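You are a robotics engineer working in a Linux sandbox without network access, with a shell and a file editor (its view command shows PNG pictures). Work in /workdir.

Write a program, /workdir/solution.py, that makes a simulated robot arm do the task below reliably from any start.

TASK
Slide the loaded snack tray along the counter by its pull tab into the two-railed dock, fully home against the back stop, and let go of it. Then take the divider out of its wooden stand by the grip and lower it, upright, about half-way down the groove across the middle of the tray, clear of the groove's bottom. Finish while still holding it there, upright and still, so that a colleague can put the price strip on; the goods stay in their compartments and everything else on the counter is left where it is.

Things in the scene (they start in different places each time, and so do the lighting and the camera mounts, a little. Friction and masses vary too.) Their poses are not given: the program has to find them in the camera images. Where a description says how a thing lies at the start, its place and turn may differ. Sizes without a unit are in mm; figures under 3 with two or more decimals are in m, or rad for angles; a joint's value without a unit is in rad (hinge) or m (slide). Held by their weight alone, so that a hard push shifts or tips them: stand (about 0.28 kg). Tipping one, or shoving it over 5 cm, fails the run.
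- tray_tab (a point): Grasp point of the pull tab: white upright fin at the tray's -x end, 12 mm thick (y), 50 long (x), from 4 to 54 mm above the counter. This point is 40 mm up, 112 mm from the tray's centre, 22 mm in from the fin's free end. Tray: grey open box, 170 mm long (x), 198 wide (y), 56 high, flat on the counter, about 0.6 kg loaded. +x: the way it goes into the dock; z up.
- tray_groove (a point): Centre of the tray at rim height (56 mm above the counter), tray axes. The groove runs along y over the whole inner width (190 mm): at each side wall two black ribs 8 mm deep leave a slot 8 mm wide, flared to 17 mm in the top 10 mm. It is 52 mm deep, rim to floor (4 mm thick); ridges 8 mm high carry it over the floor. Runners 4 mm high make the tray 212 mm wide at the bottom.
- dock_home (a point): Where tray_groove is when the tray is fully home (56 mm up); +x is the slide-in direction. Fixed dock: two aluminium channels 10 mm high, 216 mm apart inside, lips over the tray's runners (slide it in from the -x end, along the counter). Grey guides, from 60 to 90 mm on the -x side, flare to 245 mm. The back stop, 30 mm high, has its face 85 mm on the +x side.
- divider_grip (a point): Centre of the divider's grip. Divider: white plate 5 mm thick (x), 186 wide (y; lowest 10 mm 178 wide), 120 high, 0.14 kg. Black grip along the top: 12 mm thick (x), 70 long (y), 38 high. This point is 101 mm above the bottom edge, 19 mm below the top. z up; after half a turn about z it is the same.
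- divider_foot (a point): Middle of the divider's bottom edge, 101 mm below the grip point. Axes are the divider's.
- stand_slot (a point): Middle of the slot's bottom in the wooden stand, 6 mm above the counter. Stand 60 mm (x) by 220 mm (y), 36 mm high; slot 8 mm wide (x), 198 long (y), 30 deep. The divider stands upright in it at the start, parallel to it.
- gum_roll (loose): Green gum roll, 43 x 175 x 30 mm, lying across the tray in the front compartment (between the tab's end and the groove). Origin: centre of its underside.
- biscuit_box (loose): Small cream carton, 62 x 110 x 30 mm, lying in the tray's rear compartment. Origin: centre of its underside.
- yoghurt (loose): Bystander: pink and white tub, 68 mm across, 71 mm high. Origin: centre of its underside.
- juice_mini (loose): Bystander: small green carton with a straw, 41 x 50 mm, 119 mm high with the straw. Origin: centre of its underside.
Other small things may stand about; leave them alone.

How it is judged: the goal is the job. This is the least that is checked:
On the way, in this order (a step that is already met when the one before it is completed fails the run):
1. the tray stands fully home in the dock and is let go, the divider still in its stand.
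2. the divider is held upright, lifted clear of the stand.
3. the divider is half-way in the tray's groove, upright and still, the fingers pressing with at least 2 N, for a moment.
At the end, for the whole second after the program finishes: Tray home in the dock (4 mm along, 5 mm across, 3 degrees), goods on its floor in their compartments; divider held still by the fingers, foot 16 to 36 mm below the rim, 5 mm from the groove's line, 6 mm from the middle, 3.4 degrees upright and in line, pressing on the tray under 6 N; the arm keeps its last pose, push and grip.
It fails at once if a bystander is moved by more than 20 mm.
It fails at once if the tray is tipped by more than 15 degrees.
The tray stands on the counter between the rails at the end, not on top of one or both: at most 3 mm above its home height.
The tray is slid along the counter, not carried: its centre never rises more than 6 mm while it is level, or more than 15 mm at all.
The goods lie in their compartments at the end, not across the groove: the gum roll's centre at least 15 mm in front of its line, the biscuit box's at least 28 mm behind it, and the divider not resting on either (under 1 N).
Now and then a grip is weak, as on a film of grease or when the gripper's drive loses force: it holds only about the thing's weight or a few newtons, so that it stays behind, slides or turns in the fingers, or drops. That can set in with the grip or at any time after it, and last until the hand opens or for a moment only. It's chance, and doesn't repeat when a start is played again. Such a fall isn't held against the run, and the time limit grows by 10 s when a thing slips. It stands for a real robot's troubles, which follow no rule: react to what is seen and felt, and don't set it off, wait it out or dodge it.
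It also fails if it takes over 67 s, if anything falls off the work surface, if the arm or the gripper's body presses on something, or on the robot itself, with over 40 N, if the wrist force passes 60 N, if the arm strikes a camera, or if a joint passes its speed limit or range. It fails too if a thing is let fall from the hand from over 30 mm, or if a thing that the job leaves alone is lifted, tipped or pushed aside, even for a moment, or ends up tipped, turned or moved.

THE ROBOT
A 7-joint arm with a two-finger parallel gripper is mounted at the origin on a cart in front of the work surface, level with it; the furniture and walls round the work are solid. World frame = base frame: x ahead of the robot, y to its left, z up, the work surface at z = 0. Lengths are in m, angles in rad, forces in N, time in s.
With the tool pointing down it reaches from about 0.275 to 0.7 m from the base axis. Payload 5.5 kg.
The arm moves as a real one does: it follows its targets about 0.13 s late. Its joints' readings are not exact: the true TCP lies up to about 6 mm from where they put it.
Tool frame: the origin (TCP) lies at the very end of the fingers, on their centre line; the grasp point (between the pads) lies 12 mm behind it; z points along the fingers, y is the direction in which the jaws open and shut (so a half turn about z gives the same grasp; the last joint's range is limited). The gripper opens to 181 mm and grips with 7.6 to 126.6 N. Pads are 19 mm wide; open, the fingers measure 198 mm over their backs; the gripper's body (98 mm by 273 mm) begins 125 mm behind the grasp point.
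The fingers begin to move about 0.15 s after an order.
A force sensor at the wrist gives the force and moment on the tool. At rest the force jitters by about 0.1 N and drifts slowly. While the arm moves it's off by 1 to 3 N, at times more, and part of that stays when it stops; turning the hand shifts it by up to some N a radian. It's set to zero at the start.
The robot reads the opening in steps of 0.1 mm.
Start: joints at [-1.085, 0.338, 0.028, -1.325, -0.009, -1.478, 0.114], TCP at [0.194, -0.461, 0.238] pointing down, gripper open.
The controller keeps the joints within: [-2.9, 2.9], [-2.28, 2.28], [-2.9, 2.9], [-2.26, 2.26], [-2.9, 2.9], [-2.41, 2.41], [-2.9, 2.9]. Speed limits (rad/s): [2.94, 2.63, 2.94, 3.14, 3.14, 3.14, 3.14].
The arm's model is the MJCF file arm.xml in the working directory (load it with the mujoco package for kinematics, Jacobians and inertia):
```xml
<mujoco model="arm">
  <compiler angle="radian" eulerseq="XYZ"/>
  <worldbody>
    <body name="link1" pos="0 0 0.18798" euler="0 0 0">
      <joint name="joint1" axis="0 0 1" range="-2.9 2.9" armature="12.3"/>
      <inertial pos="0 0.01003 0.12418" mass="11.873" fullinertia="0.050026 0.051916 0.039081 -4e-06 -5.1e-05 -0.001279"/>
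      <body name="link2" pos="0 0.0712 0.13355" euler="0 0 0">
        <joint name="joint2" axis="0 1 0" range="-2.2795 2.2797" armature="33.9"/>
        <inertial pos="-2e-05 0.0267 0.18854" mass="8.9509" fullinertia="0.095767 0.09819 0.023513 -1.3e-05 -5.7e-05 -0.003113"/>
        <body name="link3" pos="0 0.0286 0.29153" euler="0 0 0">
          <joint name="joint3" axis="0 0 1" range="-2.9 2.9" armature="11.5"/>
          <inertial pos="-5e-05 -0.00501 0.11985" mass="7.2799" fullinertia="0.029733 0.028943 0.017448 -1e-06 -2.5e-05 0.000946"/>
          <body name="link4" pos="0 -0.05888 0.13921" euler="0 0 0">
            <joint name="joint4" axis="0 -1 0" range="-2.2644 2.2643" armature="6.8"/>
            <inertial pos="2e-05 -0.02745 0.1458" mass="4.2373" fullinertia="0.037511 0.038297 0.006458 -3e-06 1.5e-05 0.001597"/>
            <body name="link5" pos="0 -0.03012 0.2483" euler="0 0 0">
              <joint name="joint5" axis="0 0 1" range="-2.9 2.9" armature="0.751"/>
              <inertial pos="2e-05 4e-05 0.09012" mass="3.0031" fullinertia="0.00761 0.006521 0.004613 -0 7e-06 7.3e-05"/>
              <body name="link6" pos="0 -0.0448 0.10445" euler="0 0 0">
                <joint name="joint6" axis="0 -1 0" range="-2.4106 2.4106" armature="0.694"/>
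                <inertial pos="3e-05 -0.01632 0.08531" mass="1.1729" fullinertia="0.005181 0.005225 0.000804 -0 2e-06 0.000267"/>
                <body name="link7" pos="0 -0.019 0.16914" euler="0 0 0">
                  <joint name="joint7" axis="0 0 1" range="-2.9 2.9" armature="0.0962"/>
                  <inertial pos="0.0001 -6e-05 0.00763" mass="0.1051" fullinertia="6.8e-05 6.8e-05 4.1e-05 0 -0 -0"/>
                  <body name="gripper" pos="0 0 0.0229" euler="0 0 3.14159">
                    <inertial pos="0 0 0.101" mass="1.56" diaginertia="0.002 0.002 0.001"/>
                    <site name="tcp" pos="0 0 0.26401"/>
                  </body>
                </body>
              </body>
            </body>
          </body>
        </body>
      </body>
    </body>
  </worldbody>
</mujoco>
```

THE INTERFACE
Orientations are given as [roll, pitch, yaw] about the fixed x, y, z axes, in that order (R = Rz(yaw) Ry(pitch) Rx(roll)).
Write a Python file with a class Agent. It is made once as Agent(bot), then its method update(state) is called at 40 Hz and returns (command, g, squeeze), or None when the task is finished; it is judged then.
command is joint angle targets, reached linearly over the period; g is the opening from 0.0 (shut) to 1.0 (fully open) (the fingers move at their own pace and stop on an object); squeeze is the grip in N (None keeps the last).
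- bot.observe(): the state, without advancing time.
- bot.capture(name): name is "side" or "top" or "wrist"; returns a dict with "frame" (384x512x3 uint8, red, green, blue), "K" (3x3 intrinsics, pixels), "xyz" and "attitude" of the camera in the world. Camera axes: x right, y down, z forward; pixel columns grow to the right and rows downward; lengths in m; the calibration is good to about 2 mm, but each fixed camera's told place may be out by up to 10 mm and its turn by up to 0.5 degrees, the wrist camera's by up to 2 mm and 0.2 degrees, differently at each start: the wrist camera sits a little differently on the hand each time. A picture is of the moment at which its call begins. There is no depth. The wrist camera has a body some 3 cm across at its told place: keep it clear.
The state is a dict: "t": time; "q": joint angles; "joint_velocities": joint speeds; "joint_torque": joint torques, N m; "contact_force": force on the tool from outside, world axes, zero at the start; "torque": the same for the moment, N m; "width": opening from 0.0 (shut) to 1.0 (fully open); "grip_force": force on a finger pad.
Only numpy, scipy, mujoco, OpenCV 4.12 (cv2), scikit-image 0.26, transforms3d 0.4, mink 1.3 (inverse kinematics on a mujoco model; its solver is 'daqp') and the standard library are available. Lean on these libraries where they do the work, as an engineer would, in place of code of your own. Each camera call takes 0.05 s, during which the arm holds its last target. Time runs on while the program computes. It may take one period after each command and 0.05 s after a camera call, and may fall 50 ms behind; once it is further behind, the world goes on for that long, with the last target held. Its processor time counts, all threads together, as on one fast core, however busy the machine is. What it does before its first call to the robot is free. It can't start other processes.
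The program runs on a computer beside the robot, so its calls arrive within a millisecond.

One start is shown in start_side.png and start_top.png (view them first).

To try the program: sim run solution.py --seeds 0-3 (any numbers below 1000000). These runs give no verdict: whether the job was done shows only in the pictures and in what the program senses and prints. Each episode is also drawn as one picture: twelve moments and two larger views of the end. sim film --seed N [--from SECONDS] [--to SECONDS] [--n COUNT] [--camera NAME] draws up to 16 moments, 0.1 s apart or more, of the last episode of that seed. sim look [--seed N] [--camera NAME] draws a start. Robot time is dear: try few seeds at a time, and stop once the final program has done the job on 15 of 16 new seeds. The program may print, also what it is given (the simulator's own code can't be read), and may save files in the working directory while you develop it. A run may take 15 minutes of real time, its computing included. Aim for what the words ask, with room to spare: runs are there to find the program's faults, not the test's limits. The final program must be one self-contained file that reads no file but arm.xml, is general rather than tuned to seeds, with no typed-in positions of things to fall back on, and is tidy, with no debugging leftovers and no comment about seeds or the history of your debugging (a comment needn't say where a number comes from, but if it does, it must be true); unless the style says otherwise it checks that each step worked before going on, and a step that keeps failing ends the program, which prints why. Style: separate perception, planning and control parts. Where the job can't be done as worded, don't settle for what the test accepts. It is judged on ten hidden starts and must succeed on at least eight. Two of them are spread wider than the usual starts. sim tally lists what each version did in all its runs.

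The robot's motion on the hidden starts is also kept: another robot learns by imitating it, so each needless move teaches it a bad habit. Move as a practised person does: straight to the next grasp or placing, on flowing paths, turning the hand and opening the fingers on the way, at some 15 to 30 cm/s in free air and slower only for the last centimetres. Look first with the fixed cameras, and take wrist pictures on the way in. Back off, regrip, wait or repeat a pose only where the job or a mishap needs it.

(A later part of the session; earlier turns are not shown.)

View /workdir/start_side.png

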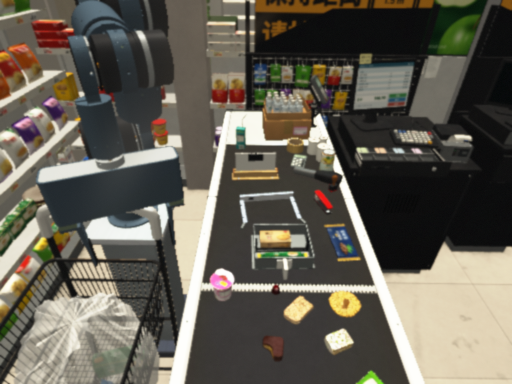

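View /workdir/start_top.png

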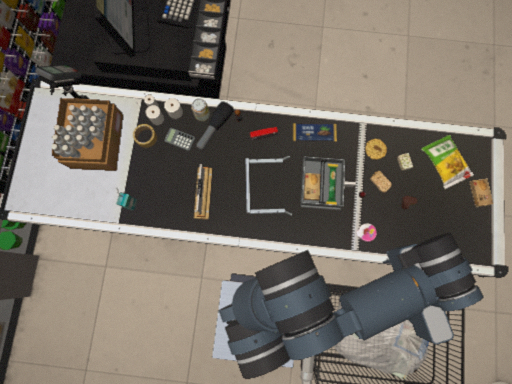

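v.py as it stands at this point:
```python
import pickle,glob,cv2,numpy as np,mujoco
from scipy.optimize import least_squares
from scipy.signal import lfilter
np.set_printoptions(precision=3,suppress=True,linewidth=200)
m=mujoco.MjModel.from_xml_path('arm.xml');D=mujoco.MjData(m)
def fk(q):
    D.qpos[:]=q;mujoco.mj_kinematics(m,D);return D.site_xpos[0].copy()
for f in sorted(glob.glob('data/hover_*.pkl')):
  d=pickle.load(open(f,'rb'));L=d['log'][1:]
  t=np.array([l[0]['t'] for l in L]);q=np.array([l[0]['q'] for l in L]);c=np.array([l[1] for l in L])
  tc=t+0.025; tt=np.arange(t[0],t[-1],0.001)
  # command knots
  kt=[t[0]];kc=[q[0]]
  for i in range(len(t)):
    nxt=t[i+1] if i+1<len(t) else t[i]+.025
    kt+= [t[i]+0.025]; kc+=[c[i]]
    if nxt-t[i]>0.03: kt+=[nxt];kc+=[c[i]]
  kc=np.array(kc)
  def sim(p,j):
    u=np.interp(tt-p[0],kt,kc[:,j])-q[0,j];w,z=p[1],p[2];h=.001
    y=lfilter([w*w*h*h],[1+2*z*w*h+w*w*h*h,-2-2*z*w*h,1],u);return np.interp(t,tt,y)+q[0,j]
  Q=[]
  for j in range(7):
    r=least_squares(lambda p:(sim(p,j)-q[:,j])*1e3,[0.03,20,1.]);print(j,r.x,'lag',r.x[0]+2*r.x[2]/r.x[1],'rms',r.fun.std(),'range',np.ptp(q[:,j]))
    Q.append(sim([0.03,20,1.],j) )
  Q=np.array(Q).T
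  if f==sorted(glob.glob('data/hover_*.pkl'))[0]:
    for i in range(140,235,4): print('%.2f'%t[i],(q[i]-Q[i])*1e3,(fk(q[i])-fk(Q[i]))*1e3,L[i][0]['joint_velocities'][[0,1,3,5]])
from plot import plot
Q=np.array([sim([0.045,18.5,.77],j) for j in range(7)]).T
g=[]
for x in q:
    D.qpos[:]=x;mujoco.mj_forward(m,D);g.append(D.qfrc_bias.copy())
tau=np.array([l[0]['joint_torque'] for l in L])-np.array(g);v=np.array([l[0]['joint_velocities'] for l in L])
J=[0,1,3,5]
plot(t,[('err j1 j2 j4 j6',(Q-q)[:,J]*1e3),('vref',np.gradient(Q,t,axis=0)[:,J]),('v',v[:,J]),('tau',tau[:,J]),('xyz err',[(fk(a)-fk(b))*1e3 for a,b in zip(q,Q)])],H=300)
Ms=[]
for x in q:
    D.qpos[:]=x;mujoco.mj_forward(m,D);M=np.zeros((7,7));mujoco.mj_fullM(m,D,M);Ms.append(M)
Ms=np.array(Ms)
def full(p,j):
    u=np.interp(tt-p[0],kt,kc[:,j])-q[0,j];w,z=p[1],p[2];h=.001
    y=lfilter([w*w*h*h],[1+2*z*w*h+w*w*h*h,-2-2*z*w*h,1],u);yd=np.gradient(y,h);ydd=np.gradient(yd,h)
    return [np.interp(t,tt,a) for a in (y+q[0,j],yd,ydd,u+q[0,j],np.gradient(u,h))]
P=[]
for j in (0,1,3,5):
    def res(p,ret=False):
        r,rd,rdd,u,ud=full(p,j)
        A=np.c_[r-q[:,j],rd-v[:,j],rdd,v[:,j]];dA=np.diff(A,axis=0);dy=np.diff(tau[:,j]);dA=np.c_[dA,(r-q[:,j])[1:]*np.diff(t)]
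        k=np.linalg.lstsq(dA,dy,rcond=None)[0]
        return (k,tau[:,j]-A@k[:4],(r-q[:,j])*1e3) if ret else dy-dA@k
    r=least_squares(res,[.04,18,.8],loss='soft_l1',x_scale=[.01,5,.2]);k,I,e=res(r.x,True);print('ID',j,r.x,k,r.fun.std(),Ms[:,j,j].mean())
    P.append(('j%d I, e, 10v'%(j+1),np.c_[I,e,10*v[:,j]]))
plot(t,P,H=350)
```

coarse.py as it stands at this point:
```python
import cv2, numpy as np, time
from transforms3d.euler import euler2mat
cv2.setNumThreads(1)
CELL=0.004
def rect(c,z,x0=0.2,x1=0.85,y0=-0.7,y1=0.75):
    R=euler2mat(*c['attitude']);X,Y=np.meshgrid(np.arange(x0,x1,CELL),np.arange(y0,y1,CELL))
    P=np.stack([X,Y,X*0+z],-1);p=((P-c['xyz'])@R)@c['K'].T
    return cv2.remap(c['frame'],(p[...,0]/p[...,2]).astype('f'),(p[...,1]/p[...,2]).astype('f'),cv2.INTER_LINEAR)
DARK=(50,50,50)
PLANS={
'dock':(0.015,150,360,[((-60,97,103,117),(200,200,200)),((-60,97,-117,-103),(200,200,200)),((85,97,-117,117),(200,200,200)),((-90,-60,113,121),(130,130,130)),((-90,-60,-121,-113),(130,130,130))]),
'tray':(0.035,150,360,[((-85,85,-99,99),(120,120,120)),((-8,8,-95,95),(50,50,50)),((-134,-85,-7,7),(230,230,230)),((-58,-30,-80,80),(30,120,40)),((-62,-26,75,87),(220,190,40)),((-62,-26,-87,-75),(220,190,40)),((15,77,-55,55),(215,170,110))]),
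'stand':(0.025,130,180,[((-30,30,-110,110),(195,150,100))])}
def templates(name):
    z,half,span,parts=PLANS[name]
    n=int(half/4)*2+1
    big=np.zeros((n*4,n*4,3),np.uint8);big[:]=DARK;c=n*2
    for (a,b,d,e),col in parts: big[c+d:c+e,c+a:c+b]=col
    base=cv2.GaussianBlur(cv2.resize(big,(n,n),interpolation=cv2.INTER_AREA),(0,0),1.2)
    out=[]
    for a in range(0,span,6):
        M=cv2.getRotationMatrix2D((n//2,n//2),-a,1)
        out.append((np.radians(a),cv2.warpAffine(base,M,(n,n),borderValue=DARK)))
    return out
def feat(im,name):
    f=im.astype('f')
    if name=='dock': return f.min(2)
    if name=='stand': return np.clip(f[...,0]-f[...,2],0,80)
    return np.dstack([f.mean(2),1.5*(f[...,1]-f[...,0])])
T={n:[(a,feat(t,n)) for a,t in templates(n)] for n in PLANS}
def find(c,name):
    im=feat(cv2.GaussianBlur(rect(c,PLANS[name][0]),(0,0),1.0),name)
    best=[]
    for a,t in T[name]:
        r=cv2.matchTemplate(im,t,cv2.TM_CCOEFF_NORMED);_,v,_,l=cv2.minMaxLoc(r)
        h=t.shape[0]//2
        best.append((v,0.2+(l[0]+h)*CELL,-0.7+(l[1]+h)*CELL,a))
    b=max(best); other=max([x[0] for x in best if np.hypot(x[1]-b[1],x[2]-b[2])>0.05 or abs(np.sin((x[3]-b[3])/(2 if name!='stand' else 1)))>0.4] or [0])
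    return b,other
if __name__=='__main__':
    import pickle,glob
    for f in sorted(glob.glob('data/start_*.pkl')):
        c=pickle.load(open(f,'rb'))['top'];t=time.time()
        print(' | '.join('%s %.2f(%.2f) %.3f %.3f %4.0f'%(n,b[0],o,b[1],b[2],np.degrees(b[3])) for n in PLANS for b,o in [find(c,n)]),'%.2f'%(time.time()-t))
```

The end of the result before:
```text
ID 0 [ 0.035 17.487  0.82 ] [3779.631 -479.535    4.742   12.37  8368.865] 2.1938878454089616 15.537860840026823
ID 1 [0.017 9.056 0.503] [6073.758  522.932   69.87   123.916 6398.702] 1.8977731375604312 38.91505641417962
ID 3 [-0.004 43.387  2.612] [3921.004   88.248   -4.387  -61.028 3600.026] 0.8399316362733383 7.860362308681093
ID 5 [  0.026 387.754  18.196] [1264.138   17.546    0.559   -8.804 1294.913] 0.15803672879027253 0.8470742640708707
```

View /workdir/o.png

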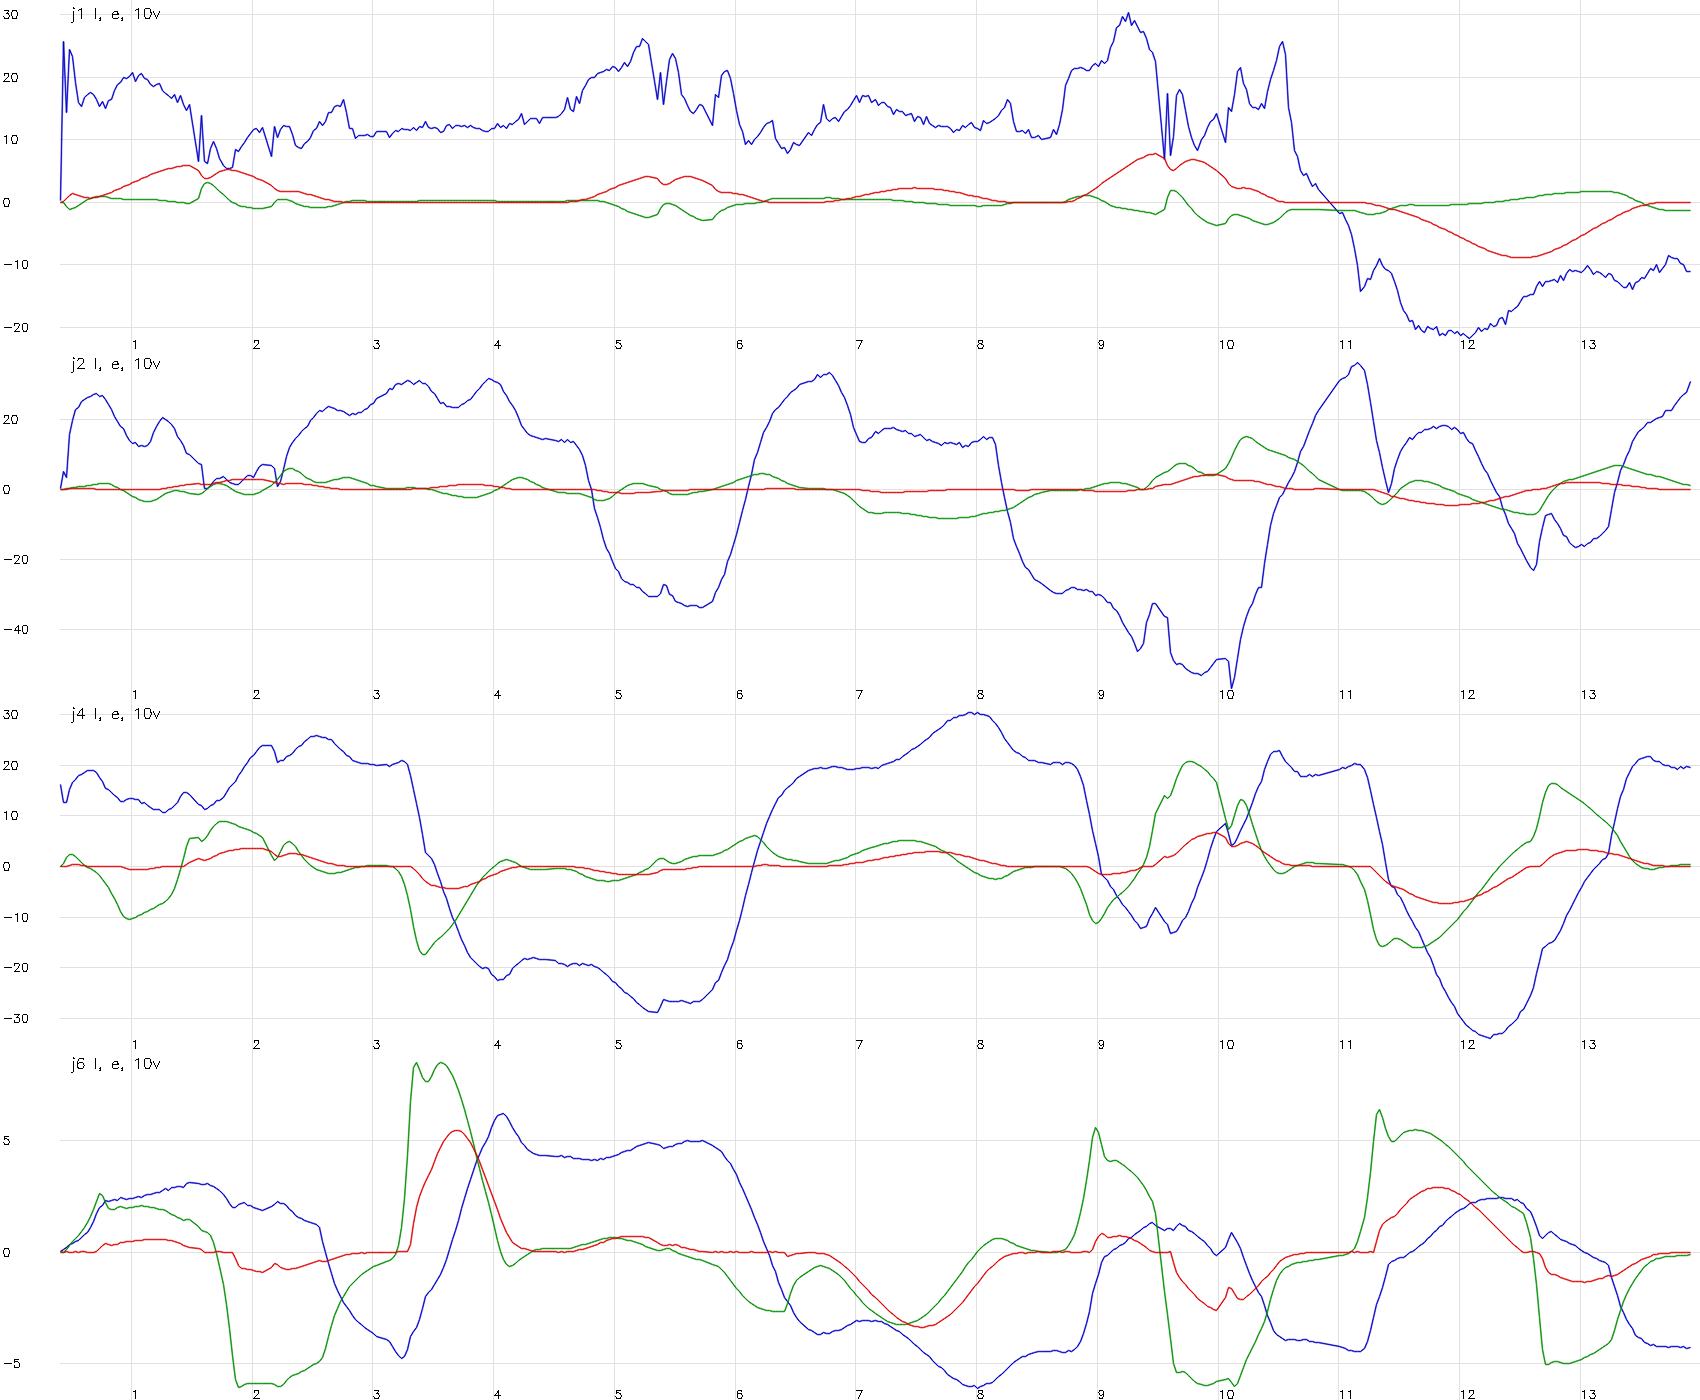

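```bash
cd /workdir; cat > p1_perception.py <<'E'
"""Slide the snack tray into its dock, then hold the divider half-way down the tray's groove.

Perception  finds things in the top picture and fits edge models of them to any picture.
Planning    turns poses of things into hand poses and overlapping strokes.
Control     follows the strokes with the arm and reads the force sensor.
Agent       runs the steps of the job, checks each, and recovers from slips.
"""
from collections import namedtuple

import cv2
import mink
import mujoco
import numpy as np
from scipy.spatial.transform import Rotation
from transforms3d.euler import euler2mat

cv2.setNumThreads(1)

MM = 1e-3
DEG = np.pi / 180


class Failure(Exception):
    """The job cannot go on; the message says why."""


def transform(x=0.0, y=0.0, z=0.0, yaw=0.0, pitch=0.0, roll=0.0):
    pose = np.eye(4)
    pose[:3, :3] = euler2mat(roll, pitch, yaw)
    pose[:3, 3] = x, y, z
    return pose


def apply(pose, points):
    return points @ pose[:3, :3].T + pose[:3, 3]


def heading(pose):
    return np.arctan2(pose[1, 0], pose[0, 0])


def wrap(angle, period=2 * np.pi):
    return (angle + period / 2) % period - period / 2


def between(a, b):
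    """Pose b as seen from pose a."""
    return np.linalg.solve(a, b)


# ======================================================================================
# Perception
# ======================================================================================

class Shape:
    """Points on a thing's contrast edges, and the boxes that can hide them (given in mm).

    An edge is (start, end, direction from its bright side to its dark side).
    A box is (x0, x1, y0, y1, z0, z1).
    """

    def __init__(self, edges, boxes=(), spacing=8.0):
        points, tangents, darkward = [], [], []
        for start, end, dark in edges:
            start, end = np.array(start, float), np.array(end, float)
            length = np.linalg.norm(end - start)
            count = max(3, round(length / spacing))
            for share in (np.arange(count) + 1) / (count + 1):
                points.append(start + share * (end - start))
                tangents.append((end - start) / length)
                darkward.append(dark)
        self.points = np.array(points) * MM
        self.tangents = np.array(tangents)
        self.darkward = np.array(darkward, float)
        self.boxes = np.array(boxes, float).reshape(-1, 3, 2) * MM


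def outline(x0, x1, y0, y1, z, sides="xXyY", sign=1):
    """Edges of a level rectangle that is brighter (sign 1) or darker than its surround."""
    edges = {"x": ((x0, y0, z), (x0, y1, z), (-sign, 0, 0)),
             "X": ((x1, y0, z), (x1, y1, z), (sign, 0, 0)),
             "y": ((x0, y0, z), (x1, y0, z), (0, -sign, 0)),
             "Y": ((x0, y1, z), (x1, y1, z), (0, sign, 0))}
    return [edges[side] for side in sides]


def both_sides(edges):
    """The edges and their mirror images across y = 0."""
    return edges + [tuple((x, -y, z) for x, y, z in edge) for edge in edges]


# The tray's, dock's and stand's origins are on the counter; the divider's is its grip point.
TRAY_BOXES = [(-85, -81, -99, 99, 0, 56), (81, 85, -99, 99, 0, 56), (-85, 85, 95, 99, 0, 56),
              (-85, 85, -99, -95, 0, 56), (-134, -85, -6, 6, 4, 54)]
TAB_EDGES = outline(-134, -90, -6, 6, 54, "xyY")
FLOOR_EDGES = (outline(-81, 81, -95, 95, 4, "xX")
               + both_sides(outline(-81, -14, -95, 95, 4, "Y") + outline(14, 81, -95, 95, 4, "Y")))
TRAY = Shape(outline(-85, 85, -99, 99, 56) + outline(-81, 81, -95, 95, 56, sign=-1)
             + TAB_EDGES + FLOOR_EDGES, TRAY_BOXES)
DOCK = Shape(both_sides(outline(-60, 85, 102, 116, 10, "yY")) + outline(85, 95, -116, 116, 30),
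             [(85, 95, -116, 116, 0, 30)])
STAND = Shape(outline(-30, 30, -110, 110, 6), [(-16, 16, -104, 104, 6, 36), (-2.5, 2.5, -93, 93, 6, 126)])
DIVIDER = Shape(both_sides(outline(-2.5, 2.5, 35, 93, 19, "xXY") + outline(-2.5, 2.5, 35, 93, 19, "y")), spacing=5)

Fit = namedtuple("Fit", "pose share count")


class View:
    """One picture with its calibration; `screens` are (pose, boxes) that block the sight."""

    def __init__(self, shot, screens=(), last_row=None):
        self.colour = shot["frame"]
        red, green, blue = cv2.split(self.colour)
        self.whiteness = cv2.min(cv2.min(red, green), blue).astype(np.float32)
        self.K = np.asarray(shot["K"])
        self.pose = transform(*shot["xyz"], *shot["attitude"][::-1])
        self.screens = list(screens)
        self.last_row = last_row or self.colour.shape[0]

    def project(self, points):
        rays = (points - self.pose[:3, 3]) @ self.pose[:3, :3] @ self.K.T
        return rays[..., :2] / np.maximum(rays[..., 2:], 1e-3)

    def sees(self, points, screens=()):
        """Which of the points lie in the picture with nothing in front of them."""
        column, row = self.project(points).T
        seen = (column > 4) & (column < self.colour.shape[1] - 5) & (row > 4) & (row < self.last_row - 5)
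        for pose, boxes in [*self.screens, *screens]:
            inverse = np.linalg.inv(pose)
            local = apply(inverse, points)
            ray = apply(inverse, self.pose[:3, 3]) - local + 1e-9
            cuts = (boxes[None] - local[:, None, :, None]) / ray[:, None, :, None]
            enter, leave = cuts.min(3).max(2), cuts.max(3).min(2)
            seen &= ~((leave > np.maximum(enter, 0) + 1e-3) & (enter < 1)).any(1)
        return seen


def edge_profiles(view, shape, pose, reach, screens):
    """Contrast across each visible model edge, `reach` pixels to either side, and how many
    pixels the edge moves with a shift and turn of the thing along its own axes."""
    points = apply(pose, shape.points)
    seen = view.sees(points, [(pose, shape.boxes), *screens])
    points, axes = points[seen], pose[:3, :3].T
    if not len(points):
        return np.zeros((0, 2 * reach + 1)), np.zeros((0, 6))
    pixels = view.project(points)

    def flow(direction):
        return (view.project(points + 1e-4 * direction) - pixels) / 1e-4

    normal = flow(shape.tangents[seen] @ axes)[:, ::-1] * (1, -1)
    normal /= np.linalg.norm(normal, axis=1, keepdims=True)
    normal *= np.sign(np.sum(normal * flow(shape.darkward[seen] @ axes), axis=1, keepdims=True))
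    shift = np.stack([np.sum(normal * flow(axis), axis=1) for axis in axes], axis=1)
    jacobian = np.hstack([shift, np.cross(shape.points[seen], shift)])
    steps = np.arange(-reach - 1, reach + 2)
    samples = (pixels[:, None] + steps[:, None] * normal[:, None]).astype(np.float32)
    values = cv2.remap(view.whiteness, samples, None, cv2.INTER_LINEAR, borderMode=cv2.BORDER_REPLICATE)
    return values[:, :-2] - values[:, 2:], jacobian


def moved(pose, step):
    change = np.eye(4)
    change[:3, :3] = Rotation.from_rotvec(step[3:]).as_matrix()
    change[:3, 3] = step[:3]
    return pose @ change


def search_pose(view, shape, pose, radius, turn, screens=()):
    """The level shift (within `radius`) and turn that put most model edges on picture edges."""
    reach = 48
    contrast, jacobian = edge_profiles(view, shape, pose, reach, screens)
    if len(contrast) < 10:
        return pose
    score = cv2.blur(cv2.dilate(np.clip(contrast, 0, 50), np.ones((1, 3))), (3, 1))
    shifts = np.linspace(-radius, radius, 17)
    grid = np.stack(np.meshgrid(shifts, shifts, np.linspace(-turn, turn, 5)), axis=-1).reshape(-1, 3)
    index = np.clip(grid @ jacobian[:, [0, 1, 5]].T + reach + 0.5, 0, 2 * reach).astype(int)
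    x, y, yaw = grid[score[np.arange(len(score)), index].sum(1).argmax()]
    return pose @ transform(x, y, yaw=yaw)


def fit_pose(views, shape, pose, spread, screens=(), reaches=(5, 3, 2)):
    """Robust least-squares fit of the shape's edges to the pictures.

    `spread` is how far the first guess may be out: shifts and turns along the thing's axes.
    """
    total, prior = np.zeros(6), np.diag(1 / np.square(spread))
    for reach in reaches:
        profiles = [edge_profiles(view, shape, pose, reach + 1, screens) for view in views]
        contrast, jacobian = (np.vstack(part) for part in zip(*profiles))
        if len(contrast) < 6:
            return Fit(pose, 0.0, 0)
        nearness = np.exp(-0.5 * (np.arange(-reach, reach + 1) / reach) ** 2)
        peak = (contrast[:, 1:-1] * nearness).argmax(1) + 1
        left, top, right = (contrast[np.arange(len(peak)), peak + k] for k in (-1, 0, 1))
        found = (top > 10) & (top >= left) & (top >= right)
        offset = peak - reach - 1 + 0.5 * (right - left) / np.maximum(2 * top - left - right, 1e-3)
        offset[~found] = 0
        step = np.zeros(6)
        for scale in (reach, 1.0, 0.6, 0.6):
            weight = found / (1 + ((offset - jacobian @ step) / scale) ** 2) ** 2 / 0.7 ** 2
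            step = np.linalg.solve(jacobian.T * weight @ jacobian + prior,
                                   jacobian.T @ (weight * offset) - prior @ total)
        pose, total = moved(pose, step), total + step
    agree = found & (np.abs(offset - jacobian @ step) < 1.0)
    return Fit(pose, agree.mean(), int(agree.sum()))
E
cat > t1.py <<'E'
import pickle,glob,time
from p1_perception import *
import p1_perception as P
np.set_printoptions(precision=2,suppress=True,linewidth=200)
def draw(v,items,k=2):
    im=cv2.resize(v.colour,None,fx=k,fy=k,interpolation=cv2.INTER_CUBIC)
    for sh,pose in items:
        pts=apply(pose,sh.points);s=v.sees(pts,[(pose,sh.boxes)])
        for u in v.project(pts[s]): cv2.circle(im,tuple(np.round(((u+.5)*k-.5)*4).astype(int)),4,(255,0,0),-1,cv2.LINE_AA,2)
    return im
def desc(f): return '%s yaw %.2f tilt %s sh %.2f n %d'%(f.pose[:3,3]*1e3,heading(f.pose)/DEG,f.pose[2,:2]/DEG,f.share,f.count)
if __name__=='__main__':
  ims=[]
  for f in sorted(glob.glob('data/hover_*.pkl')):
    d=pickle.load(open(f,'rb'));G={n:transform(p[0],p[1],0,p[2]) for n,p in d['P'].items()}
    for i,c in enumerate(d['pics']):
        if c['tag']=='e': continue
        w=c['name']=='wrist';v=View(c,last_row=210 if w else None);it=[]
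        for n,sh in (('tray',TRAY),('dock',DOCK),('stand',STAND)):
            t=time.time()
            p=search_pose(v,sh,G[n],.02,4*DEG)
            r=fit_pose([v],sh,p,[.01,.01,.006 if w else 1e-4,.004 if w else 1e-4,.004 if w else 1e-4,.05])
            if r.count>20:
                print(i,c['name'],n,desc(r),'%.0fms'%(1e3*(time.time()-t)));it.append((sh,r.pose))
                if c['name']=='top':G[n]=r.pose
                if n=='stand' and w:
                    p=search_pose(v,DIVIDER,r.pose@transform(z=.107),.008,1*DEG)
                    r=fit_pose([v],DIVIDER,p,[.004,.006,.001,.005,.03,.02]);print('     div',desc(r));it.append((DIVIDER,r.pose))
        if i in (5,9,12) : ims.append(draw(v,it)[:560])
  cv2.imwrite('o.png',np.hstack([np.vstack(ims[:3]),np.vstack(ims[3:])])[...,::-1])
E
OMP_NUM_THREADS=1 python t1.py
```

View /workdir/o.png

```text
0 top tray [ 604.47 -141.75    0.  ] yaw 87.03 tilt [ 0. -0.] sh 0.70 n 164 11ms
0 top dock [593.77  91.32   0.  ] yaw 91.95 tilt [ 0. -0.] sh 0.93 n 127 3ms
0 top stand [521.   296.05   0.  ] yaw 82.90 tilt [ 0. -0.] sh 0.91 n 60 2ms
1 side tray [ 607.63 -139.02    0.  ] yaw 87.16 tilt [0. 0.] sh 0.55 n 131 9ms
1 side dock [599.63  78.68  -0.  ] yaw 91.38 tilt [-0.  0.] sh 0.73 n 99 3ms
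1 side stand [530.26 282.88   0.  ] yaw 83.72 tilt [ 0. -0.] sh 0.95 n 42 2ms
2 wrist tray [ 599.92 -137.3    -0.35] yaw 86.67 tilt [-0.  0.] sh 0.81 n 25 4ms
3 wrist tray [ 600.6  -136.77   -3.12] yaw 86.27 tilt [0.02 0.04] sh 0.68 n 87 5ms
4 wrist tray [ 600.78 -137.23   -2.95] yaw 86.36 tilt [-0.11  0.04] sh 0.83 n 156 6ms
5 wrist tray [ 600.81 -136.78   -3.01] yaw 86.40 tilt [-0.11 -0.08] sh 0.87 n 135 5ms
6 wrist tray [ 600.42 -136.62   -2.67] yaw 86.33 tilt [0.08 0.05] sh 0.88 n 132 5ms
7 wrist tray [ 600.12 -137.07   -2.84] yaw 86.47 tilt [-0.01  0.03] sh 0.65 n 34 4ms
7 wrist dock [593.4   71.33  -2.93] yaw 90.84 tilt [-0.01 -0.01] sh 0.61 n 22 2ms
8 wrist dock [593.35  71.33  -2.8 ] yaw 91.04 tilt [-0.01  0.  ] sh 0.69 n 43 2ms
9 wrist tray [ 599.64 -136.89   -1.58] yaw 86.36 tilt [ 0.   -0.01] sh 0.76 n 47 4ms
9 wrist dock [591.89  93.13   6.22] yaw 91.09 tilt [ 0.01 -0.03] sh 0.93 n 70 2ms
10 wrist tray [ 599.56 -136.74   -1.04] yaw 86.48 tilt [ 0.   -0.02] sh 0.65 n 31 4ms
10 wrist dock [591.23  95.18   6.29] yaw 91.12 tilt [ 0.01 -0.03] sh 0.83 n 67 3ms
11 wrist dock [592.74  95.37  -2.97] yaw 91.23 tilt [-0.05  0.02] sh 0.80 n 66 3ms
11 wrist stand [523.59 301.14  -7.67] yaw 82.10 tilt [-0.01  0.02] sh 0.97 n 39 2ms
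     div [524.34 301.51  99.4 ] yaw 82.47 tilt [0.14 0.02] sh 0.90 n 27
12 wrist dock [595.39  98.13   8.41] yaw 90.93 tilt [0.   0.03] sh 0.90 n 78 3ms
12 wrist stand [524.36 300.52  -9.76] yaw 82.35 tilt [-0.    0.01] sh 0.98 n 44 2ms
     div [524.97 301.19  97.32] yaw 82.32 tilt [0.09 0.01] sh 0.90 n 27
15 wrist tray [ 600.17 -136.83   -2.46] yaw 86.34 tilt [-0.05  0.09] sh 0.74 n 122 7ms
15 wrist dock [592.99  71.33   2.97] yaw 91.03 tilt [-0.   -0.01] sh 0.86 n 25 2ms
0 top tray [ 550.78 -176.12   -0.  ] yaw 76.71 tilt [0. 0.] sh 0.71 n 166 8ms
0 top dock [577.12  38.73  -0.  ] yaw 81.49 tilt [-0.  0.] sh 0.93 n 126 4ms
0 top stand [463.81 488.4    0.  ] yaw 93.35 tilt [ 0. -0.] sh 0.98 n 41 2ms
1 side tray [ 558.05 -186.55    0.  ] yaw 77.10 tilt [0. 0.] sh 0.56 n 128 6ms
1 side dock [581.82  20.79  -0.  ] yaw 81.97 tilt [0. 0.] sh 0.68 n 92 3ms
1 side stand [462.99 473.07   0.  ] yaw 94.89 tilt [0. 0.] sh 0.93 n 41 2ms
2 wrist tray [ 550.99 -187.19   -0.25] yaw 76.85 tilt [-0. -0.] sh 0.53 n 25 4ms
3 wrist tray [ 557.64 -186.41   -5.51] yaw 76.96 tilt [0.19 0.09] sh 0.73 n 119 5ms
4 wrist tray [ 557.51 -186.83   -4.94] yaw 76.92 tilt [-0.07  0.08] sh 0.82 n 177 5ms
5 wrist tray [ 557.53 -186.44   -5.35] yaw 76.99 tilt [-0.15 -0.04] sh 0.83 n 134 5ms
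6 wrist tray [ 557.62 -186.29   -5.52] yaw 76.94 tilt [ 0.07 -0.02] sh 0.92 n 132 5ms
7 wrist tray [ 557.65 -186.51   -4.06] yaw 76.89 tilt [-0.01  0.03] sh 0.93 n 38 4ms
7 wrist dock [583.07  17.72  -5.42] yaw 81.61 tilt [ 0.01 -0.  ] sh 0.85 n 34 2ms
8 wrist dock [583.25  17.64  -5.15] yaw 81.65 tilt [0.02 0.01] sh 0.77 n 48 2ms
9 wrist tray [ 557.45 -186.84   -3.24] yaw 76.87 tilt [-0.   -0.05] sh 0.84 n 52 4ms
9 wrist dock [583.51  26.58   5.84] yaw 81.45 tilt [ 0.02 -0.03] sh 0.92 n 73 2ms
10 wrist dock [582.96  31.06   5.19] yaw 81.62 tilt [0.02 0.01] sh 0.76 n 58 3ms
11 wrist stand [471.16 497.49   0.09] yaw 93.34 tilt [-0.  0.] sh 0.88 n 23 2ms
     div [478.26 495.91 107.09] yaw 94.34 tilt [-0.  0.] sh 0.00 n 0
12 wrist stand [473.5  480.9   -9.52] yaw 93.27 tilt [-0.    0.01] sh 0.98 n 47 2ms
     div [473.86 481.62  97.53] yaw 93.21 tilt [0.03 0.  ] sh 0.90 n 27
15 wrist tray [ 557.38 -187.19   -4.52] yaw 76.90 tilt [-0.05  0.11] sh 0.85 n 151 8ms
15 wrist dock [582.17  17.75   3.16] yaw 81.41 tilt [ 0.   -0.01] sh 1.00 n 32 2ms
```

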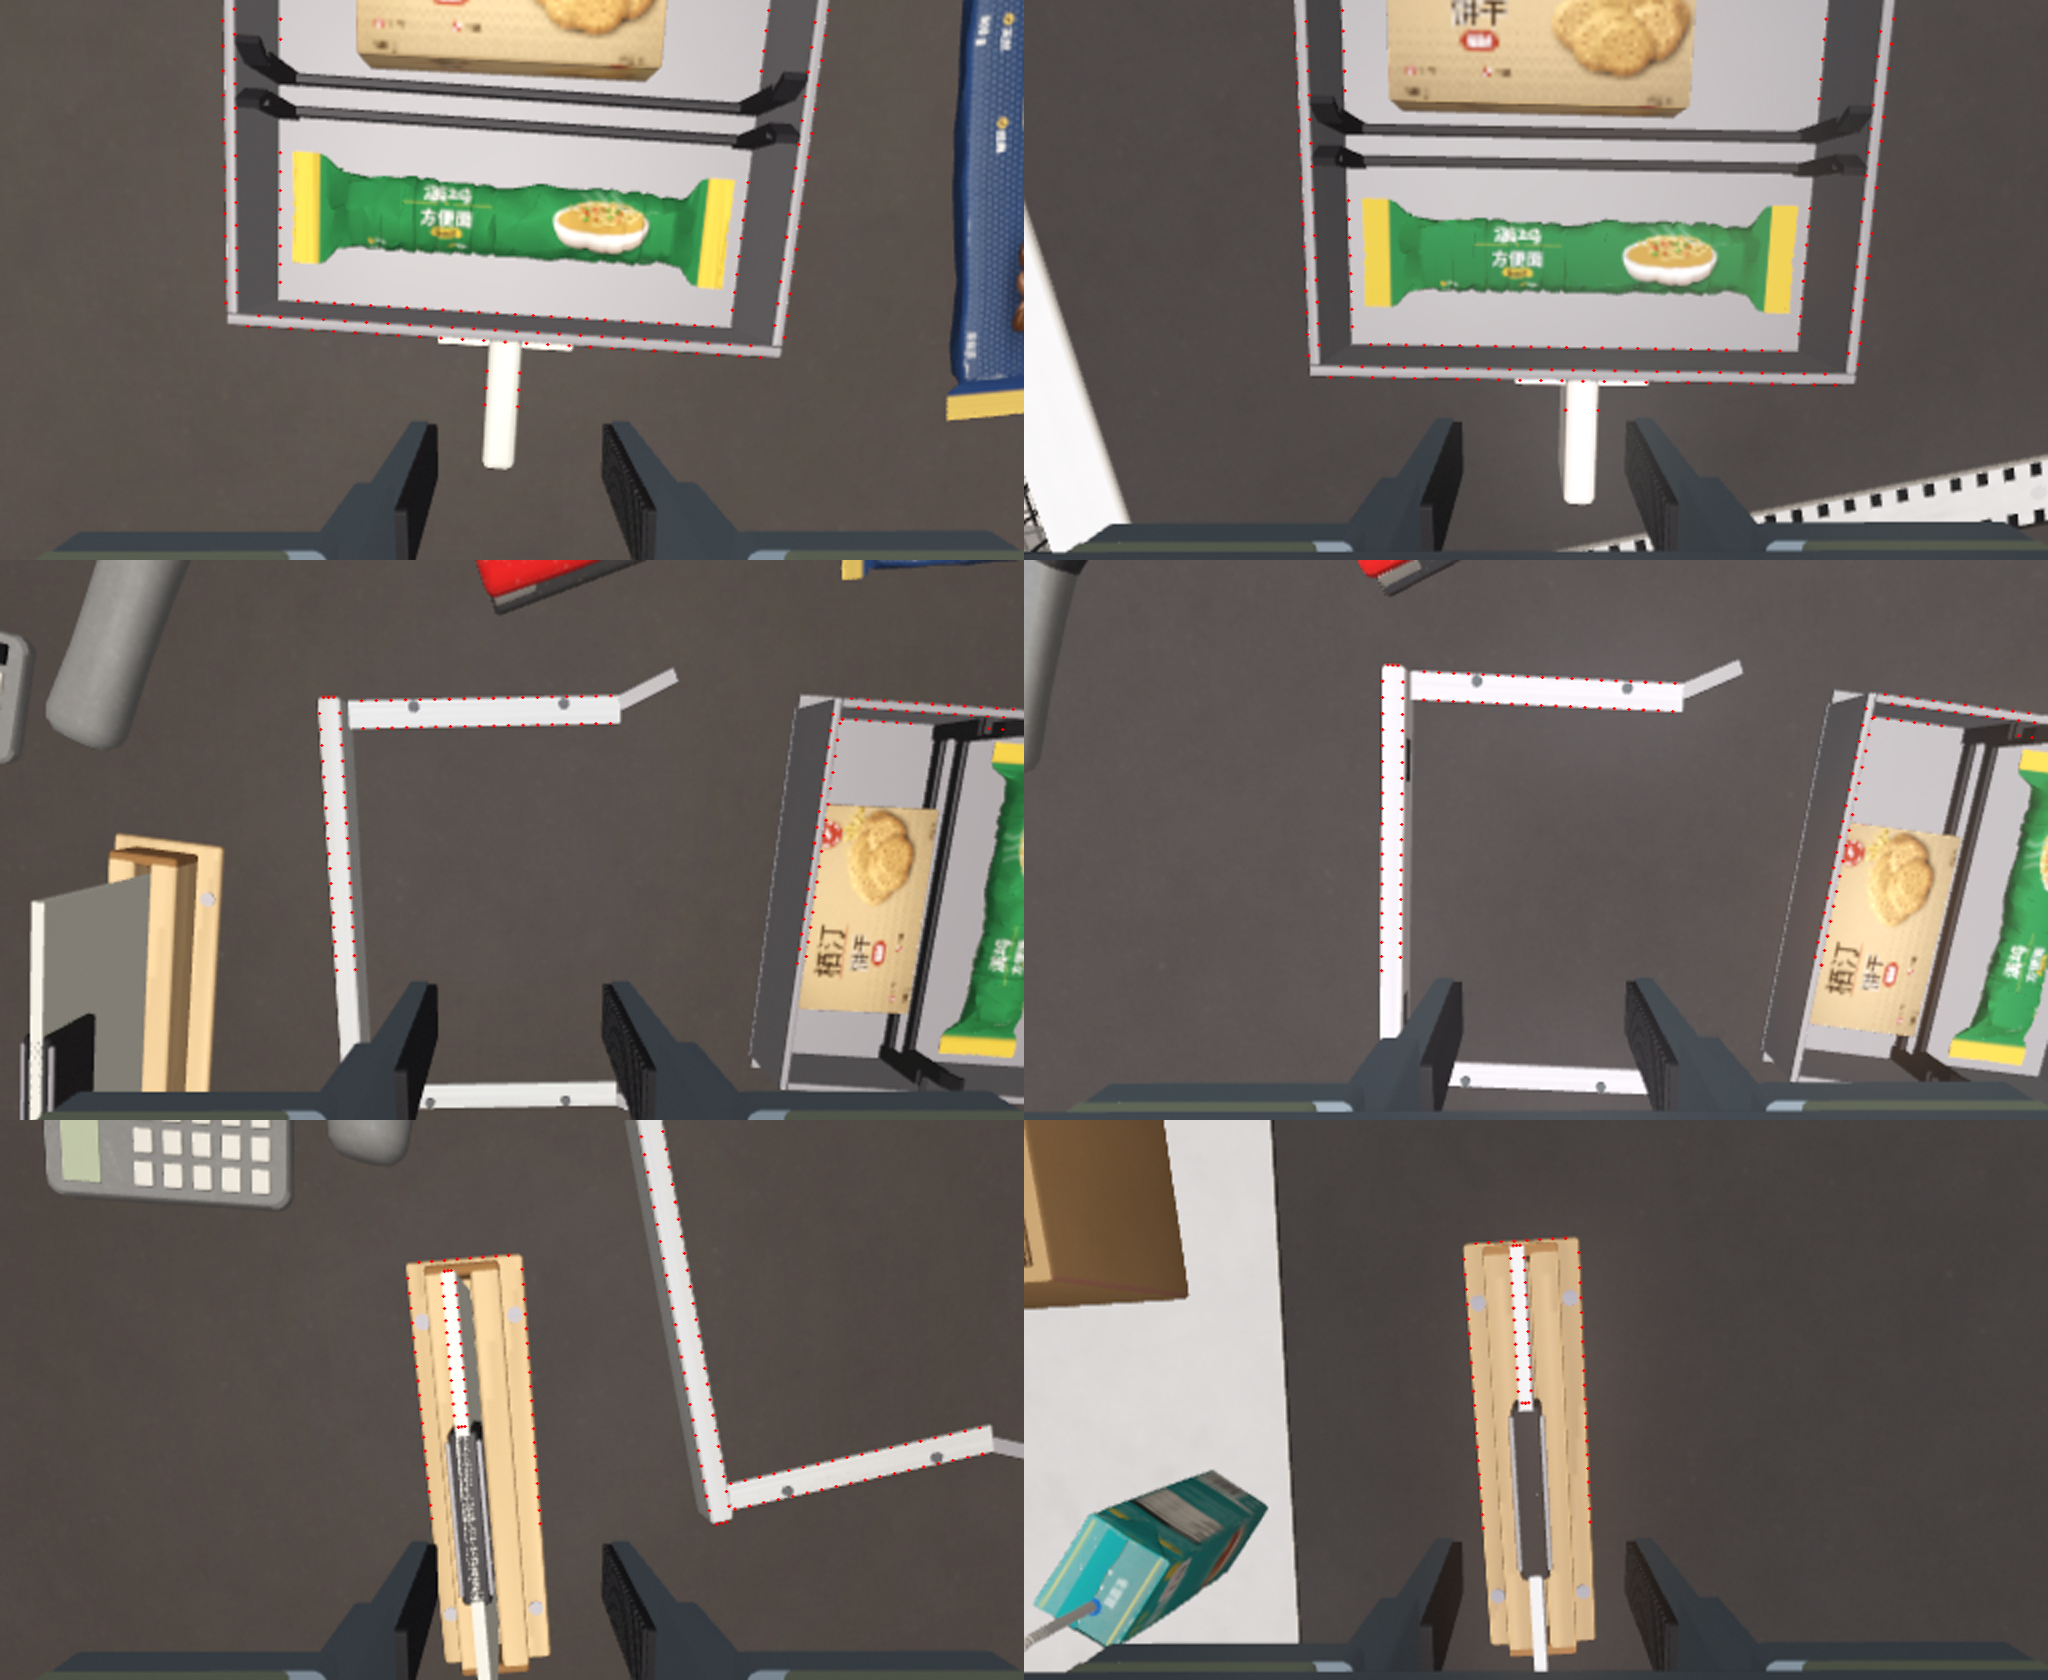

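```bash
cd /workdir; cat > t2.py <<'E'
from t1 import *
def prof(v,pose,z,axis,at,lo,hi):
    s=np.arange(lo,hi,.1);P=np.zeros((len(at),len(s),3));P[...,axis]=s;P[...,1-axis]=np.array(at)[:,None];P[...,2]=z
    u=v.project(apply(pose,P*1e-3)).astype('f')
    if u.min()<0 or u[...,1].max()>262 or u[...,0].max()>511: return None
    a=cv2.remap(v.whiteness,u,None,cv2.INTER_LINEAR).mean(0);g=a[14:]-a[:-14];g=np.convolve(g,np.ones(7)/7,'same')
    return ' '.join('%.1f(%+d)'%(s[i+7],g[i]) for i in range(5,len(g)-5) if abs(g[i])>14 and abs(g[i])==abs(g[i-5:i+6]).max())
for f,z,D,S in zip(sorted(glob.glob('data/hover_*.pkl')),(-.0025,-.0048),((.5933,.0945,91.08),(.5831,.027,81.55)),((.5244,.3005,82.35),(.4735,.4809,93.27))):
    d=pickle.load(open(f,'rb'));Dk=transform(D[0],D[1],z,D[2]*DEG);St=transform(S[0],S[1],z,S[2]*DEG)
    for i in (8,9,10,11,12):
        v=View(d['pics'][i]);print('pic',i,between(Dk,v.pose)[:3,3]*1e3)
        for nm,a in dict(railL=(10,1,range(-55,-40),90,130),railR=(10,1,range(-55,-40),-130,-90),stop=(30,0,range(-30,0),70,110),stopendR=(30,1,range(88,92),-130,-100),stopendL=(30,1,range(88,92),100,130),railend=(10,0,range(-106,-104),-70,-50),guide=(10,1,[-75],-135,-100)).items():
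            r=prof(v,Dk,*a)
            if r: print('   ',nm,r)
        if i==12:
          for nm,a in dict(x=(6,0,range(-60,-40),-40,40),y=(6,1,range(22,26),-120,-100),Y=(6,1,range(24,26),100,120),plate=(126,0,range(-80,-50),-10,10),grip=(126,0,range(-30,-10),-12,12),py=(126,1,[-1,0,1],-100,50)).items(): print('  stand',nm,prof(v,St,*a))
E
python t2.py
```

```text
pic 8 [-41.82   6.09 325.4 ]
    railL 101.8(+110) 116.4(-138)
    railR -115.6(+122) -101.2(-115)
    railend -59.8(+123)
    guide -123.4(+111) -114.9(-83)
pic 9 [  0.49 -70.85 436.05]
    railR -115.6(+93) -101.1(-130)
    stop 79.6(+20) 85.3(+73) 96.4(-107)
    stopendR -115.2(+94)
    railend -60.0(+110)
    guide -123.1(+73) -114.7(-80)
pic 10 [ 67.06 -44.93 427.43]
    railL 102.4(+79) 117.1(-103)
    railR -115.5(+101) -101.0(-115)
    stop 85.3(+79) 96.6(-105)
    stopendR -114.9(+97)
    railend -60.1(+111)
    guide -122.8(+71) -114.6(-79)
pic 11 [145.36 -11.98 421.16]
    railL 102.4(+83) 117.1(-99)
    stop 85.4(+98) 96.6(-80) 100.0(-21)
    stopendL 116.0(-116)
pic 12 [178.25   2.41 414.89]
    railL 102.5(+85) 117.1(-103)
    stop 85.4(+100) 96.6(-77) 102.2(-22)
    stopendL 116.1(-109)
  stand x -29.7(+55) -18.5(-29) -16.8(+27) -3.6(-34) 4.7(+89) 12.0(-69) 19.6(-24) 21.4(+17) 29.2(-53)
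  stand y -108.5(+46)
  stand Y None
  stand plate -8.3(-43) -2.4(+112) 2.8(-77) 8.1(-23)
  stand grip -8.1(-55) -6.4(+95) -4.9(-91) -0.8(+24) 0.6(-28) 1.8(+54) 3.2(-87) 5.4(+95) 7.0(-41) 9.6(+19)
  stand py -96.5(+44) -95.0(-54) -92.8(+147) -32.7(-93) -28.5(+17) -27.2(-17) -22.4(+20) -21.2(-22) -15.1(-27) -11.5(-24) -9.7(+19) -8.0(-23) -6.7(+29) -3.8(-24) -2.6(+26) 0.4(-52) 3.1(+20) 6.8(+38) 8.2(-40) 10.8(+52) 12.3(-38) 15.0(+41) 18.1(-22) 19.4(+28) 21.1(+14) 22.3(-40) 23.5(+19) 25.2(+15) 28.5(-25) 31.1(+40) 33.5(+57)
pic 8 [-27.94  11.38 327.78]
    railL 100.0(+109) 114.8(-134)
    railR -117.4(+107) -102.9(-101)
    railend -59.0(+114)
    guide -125.1(+78) -116.9(-95)
pic 9 [ 19.17 -63.46 437.07]
    railR -117.8(+97) -103.2(-105)
    stop 81.1(+24) 85.7(+81) 96.9(-107)
    stopendR -117.9(+104)
    railend -59.8(+101)
    guide -125.3(+68) -117.1(-78)
pic 10 [174.1    4.6  434.34]
    railL 99.9(+84) 114.6(-104)
    stop 85.7(+104) 97.3(-91) 102.1(-28)
    stopendL 113.5(-112)
    railend -60.7(+101)
pic 11 [359.38  84.   425.92]
pic 12 [441.27 117.74 418.84]
  stand x -29.6(+42) -18.1(+20) -4.7(-15) -1.3(+81) 5.8(-73) 18.9(-15) 20.5(+15) 29.6(-60)
  stand y -109.2(+49)
  stand Y None
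  stand plate -4.5(-17) -2.0(+97) 3.1(-90)
  stand grip -6.0(+40) -4.5(-99) 5.7(+91) 7.3(-37)
  stand py -92.8(+102) -32.6(-131) 32.9(+112)
```

```bash
cd /workdir; python - <<'E'
s=open('p1_perception.py').read()
a=s.index('DOCK = Shape');b=s.index('Fit = namedtuple')
s=s[:a]+'''DOCK = Shape(both_sides(outline(-60, 85, 101.5, 116, 10, "yY") + outline(-60, 85, 101.5, 108, 10, "x")
                        + [((-60, 108, 10), (-90, 122.5, 10), (0, -1, 0)),
                           ((-60, 116.3, 10), (-87, 129.3, 10), (0, 1, 0))])
             + outline(85.4, 96.6, -115.6, 115.6, 30), [(85.4, 96.6, -115.6, 115.6, 0, 30)])
STAND = Shape(outline(-29.5, 29.5, -109.2, 109.2, 6),
              [(-16, 16, -104, 104, 6, 36), (-2.5, 2.5, -93, 93, 6, 126)])
DIVIDER_TOP = Shape(both_sides(outline(-2.5, 2.5, 33, 93, 19)), spacing=5)

# Rough painted plans for the first search: height of the plan, symmetry, (x0, x1, y0, y1, colour).
Plan = namedtuple("Plan", "height period patches feature")
COUNTER, METAL, GREY, WHITE = (50, 50, 50), (200, 200, 200), (120, 120, 120), (230, 230, 230)
GREEN, YELLOW, CREAM, WOOD = (30, 120, 40), (220, 190, 40), (215, 170, 110), (195, 150, 100)
PLANS = {
    "tray": Plan(0.035, 360,
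                 [(-85, 85, -99, 99, GREY), (-8, 8, -95, 95, COUNTER), (-134, -85, -7, 7, WHITE),
                  (-62, -26, -87, 87, YELLOW), (-62, -26, -75, 75, GREY), (-58, -30, -75, 75, GREEN),
                  (15, 77, -55, 55, CREAM)],
                 lambda rgb: np.dstack([rgb.mean(2), 1.5 * (rgb[..., 1] - rgb[..., 0])])),
    "dock": Plan(0.015, 360,
                 [(-60, 97, 102, 116, METAL), (-60, 97, -116, -102, METAL), (85, 97, -116, 116, METAL),
                  (-90, -60, 115, 123, GREY), (-90, -60, -123, -115, GREY)],
                 lambda rgb: rgb.min(2)),
    "stand": Plan(0.025, 180, [(-30, 30, -110, 110, WOOD)],
                  lambda rgb: np.clip(rgb[..., 0] - rgb[..., 2], 0, 80)),
}

'''+s[b:]
s+='''

class PlanMatcher:
    """Finds a thing anywhere in the arm's reach by matching its plan, at every turn, to the top view."""

    CELL = 4
    SIZE = 73
    XS, YS = np.arange(0.15, 0.87, CELL * MM), np.arange(-0.75, 0.78, CELL * MM)

    def __init__(self, name):
        self.name, self.plan = name, PLANS[name]
        middle = self.SIZE * self.CELL // 2
        canvas = np.full((2 * middle, 2 * middle, 3), COUNTER, np.float32)
        for x0, x1, y0, y1, colour in self.plan.patches:
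            canvas[middle + y0:middle + y1, middle + x0:middle + x1] = colour
        size = (self.SIZE, self.SIZE)
        canvas = cv2.GaussianBlur(cv2.resize(canvas, size, interpolation=cv2.INTER_AREA), (0, 0), 1.2)
        self.templates = {}
        for angle in range(0, self.plan.period, 6):
            turn = cv2.getRotationMatrix2D((self.SIZE // 2, self.SIZE // 2), -angle, 1)
            self.templates[angle] = self.plan.feature(cv2.warpAffine(canvas, turn, size, borderValue=COUNTER))

    def find(self, view, shape):
        x, y = np.meshgrid(self.XS, self.YS)
        pixels = view.project(np.dstack([x, y, np.full_like(x, self.plan.height)])).astype(np.float32)
        ground = cv2.remap(view.colour, pixels, None, cv2.INTER_LINEAR).astype(np.float32)
        ground = self.plan.feature(cv2.GaussianBlur(ground, (0, 0), 1.0))
        matches = []
        for angle, template in self.templates.items():
            _, score, _, (column, row) = cv2.minMaxLoc(cv2.matchTemplate(ground, template, cv2.TM_CCOEFF_NORMED))
            matches.append((score, self.XS[column + self.SIZE // 2], self.YS[row + self.SIZE // 2], angle))
        fits = []
        for _, x, y, angle in sorted(matches, reverse=True)[:3]:
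            pose = search_pose(view, shape, transform(x, y, yaw=angle * DEG), 16 * MM, 4 * DEG)
            fits.append(fit_pose([view], shape, pose, ON_COUNTER, reaches=(2, 2, 2)))
        best = max(fits, key=lambda fit: fit.share)
        if best.share < 0.45:
            raise Failure(f"the {self.name} is not to be seen in the top picture")
        return best.pose
'''
s=s.replace('''Fit = namedtuple("Fit", "pose share count")
''','''Fit = namedtuple("Fit", "pose share count")

# How far a first guess may be out: shifts along, then turns about, the thing's x, y and z.
ON_COUNTER = (0.01, 0.01, 1e-4, 1e-4, 1e-4, 0.05)
NEAR_COUNTER = (0.01, 0.01, 0.004, 0.002, 0.002, 0.05)
''')
open('p1_perception.py','w').write(s)
E
cat > t3.py <<'E'
from t1 import *
M={n:PlanMatcher(n) for n in PLANS}
for f in sorted(glob.glob('data/start_*.pkl')):
    v=View(pickle.load(open(f,'rb'))['top']);t=time.time();o=[]
    P={n:M[n].find(v,sh) for n,sh in (('tray',TRAY),('dock',DOCK),('stand',STAND))};t=time.time()-t
    r=between(P['dock'],P['tray'])
    print('tray in dock',r[:2,3]*1e3,'%.1f'%(heading(r)/DEG),'stand r %.3f'%np.hypot(*P['stand'][:2,3]),['%.2f'%fit_pose([v],sh,P[n],ON_COUNTER,reaches=(2,)).share for n,sh in (('tray',TRAY),('dock',DOCK),('stand',STAND))],'%.2f'%t)
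E
OMP_NUM_THREADS=1 python t3.py; python -c "
import mink,inspect;print(inspect.signature(mink.solve_ik),inspect.signature(mink.FrameTask),inspect.signature(mink.ConfigurationLimit),inspect.signature(mink.VelocityLimit))"
```

```text
tray in dock [-223.53   -3.16] -1.2 stand r 0.653 ['0.74', '0.98', '0.97'] 0.35
tray in dock [-210.45   14.81] 2.9 stand r 0.588 ['0.75', '0.98', '0.89'] 0.34
tray in dock [-218.74    9.46] -6.9 stand r 0.680 ['0.57', '0.97', '0.92'] 0.34
tray in dock [-232.33   -3.18] -4.5 stand r 0.598 ['0.71', '0.97', '0.90'] 0.34
tray in dock [-232.05   -5.65] -6.4 stand r 0.628 ['0.81', '0.94', '0.95'] 0.33
tray in dock [-214.31   -5.37] -4.9 stand r 0.673 ['0.70', '0.98', '0.97'] 0.33
tray in dock [-204.5     4.53] -2.9 stand r 0.678 ['0.66', '0.95', '0.95'] 0.34
tray in dock [-224.82   14.06] 4.3 stand r 0.650 ['0.70', '0.94', '0.97'] 0.33
tray in dock [-214.43   16.99] 5.4 stand r 0.672 ['0.76', '0.96', '0.71'] 0.33
tray in dock [-209.79   -4.88] -2.3 stand r 0.626 ['0.85', '0.95', '0.84'] 0.33
tray in dock [-218.57  -14.47] 4.3 stand r 0.564 ['0.72', '0.96', '1.00'] 0.34
tray in dock [-228.74   16.36] -5.1 stand r 0.678 ['0.73', '0.97', '1.00'] 0.34
(configuration: mink.configuration.Configuration, tasks: Sequence[mink.tasks.task.BaseTask], dt: float, solver: str, damping: float = 1e-12, safety_break: bool = False, limits: Optional[Sequence[mink.limits.limit.Limit]] = None, constraints: Optional[Sequence[mink.tasks.task.Task]] = None, **kwargs) -> numpy.ndarray (frame_name: 'str | int', frame_type: 'str', position_cost: 'npt.ArrayLike', orientation_cost: 'npt.ArrayLike', gain: 'float' = 1.0, lm_damping: 'float' = 0.0) (model: mujoco._structs.MjModel, gain: float = 0.95, min_distance_from_limits: float = 0.0) (model: mujoco._structs.MjModel, velocities: Mapping[str, Union[collections.abc.Buffer, numpy._typing._array_like._SupportsArray[numpy.dtype[Any]], numpy._typing._nested_sequence._NestedSequence[numpy._typing._array_like._SupportsArray[numpy.dtype[Any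]]], complex, bytes, str, numpy._typing._nested_sequence._NestedSequence[complex | bytes | str]]] = {})
```

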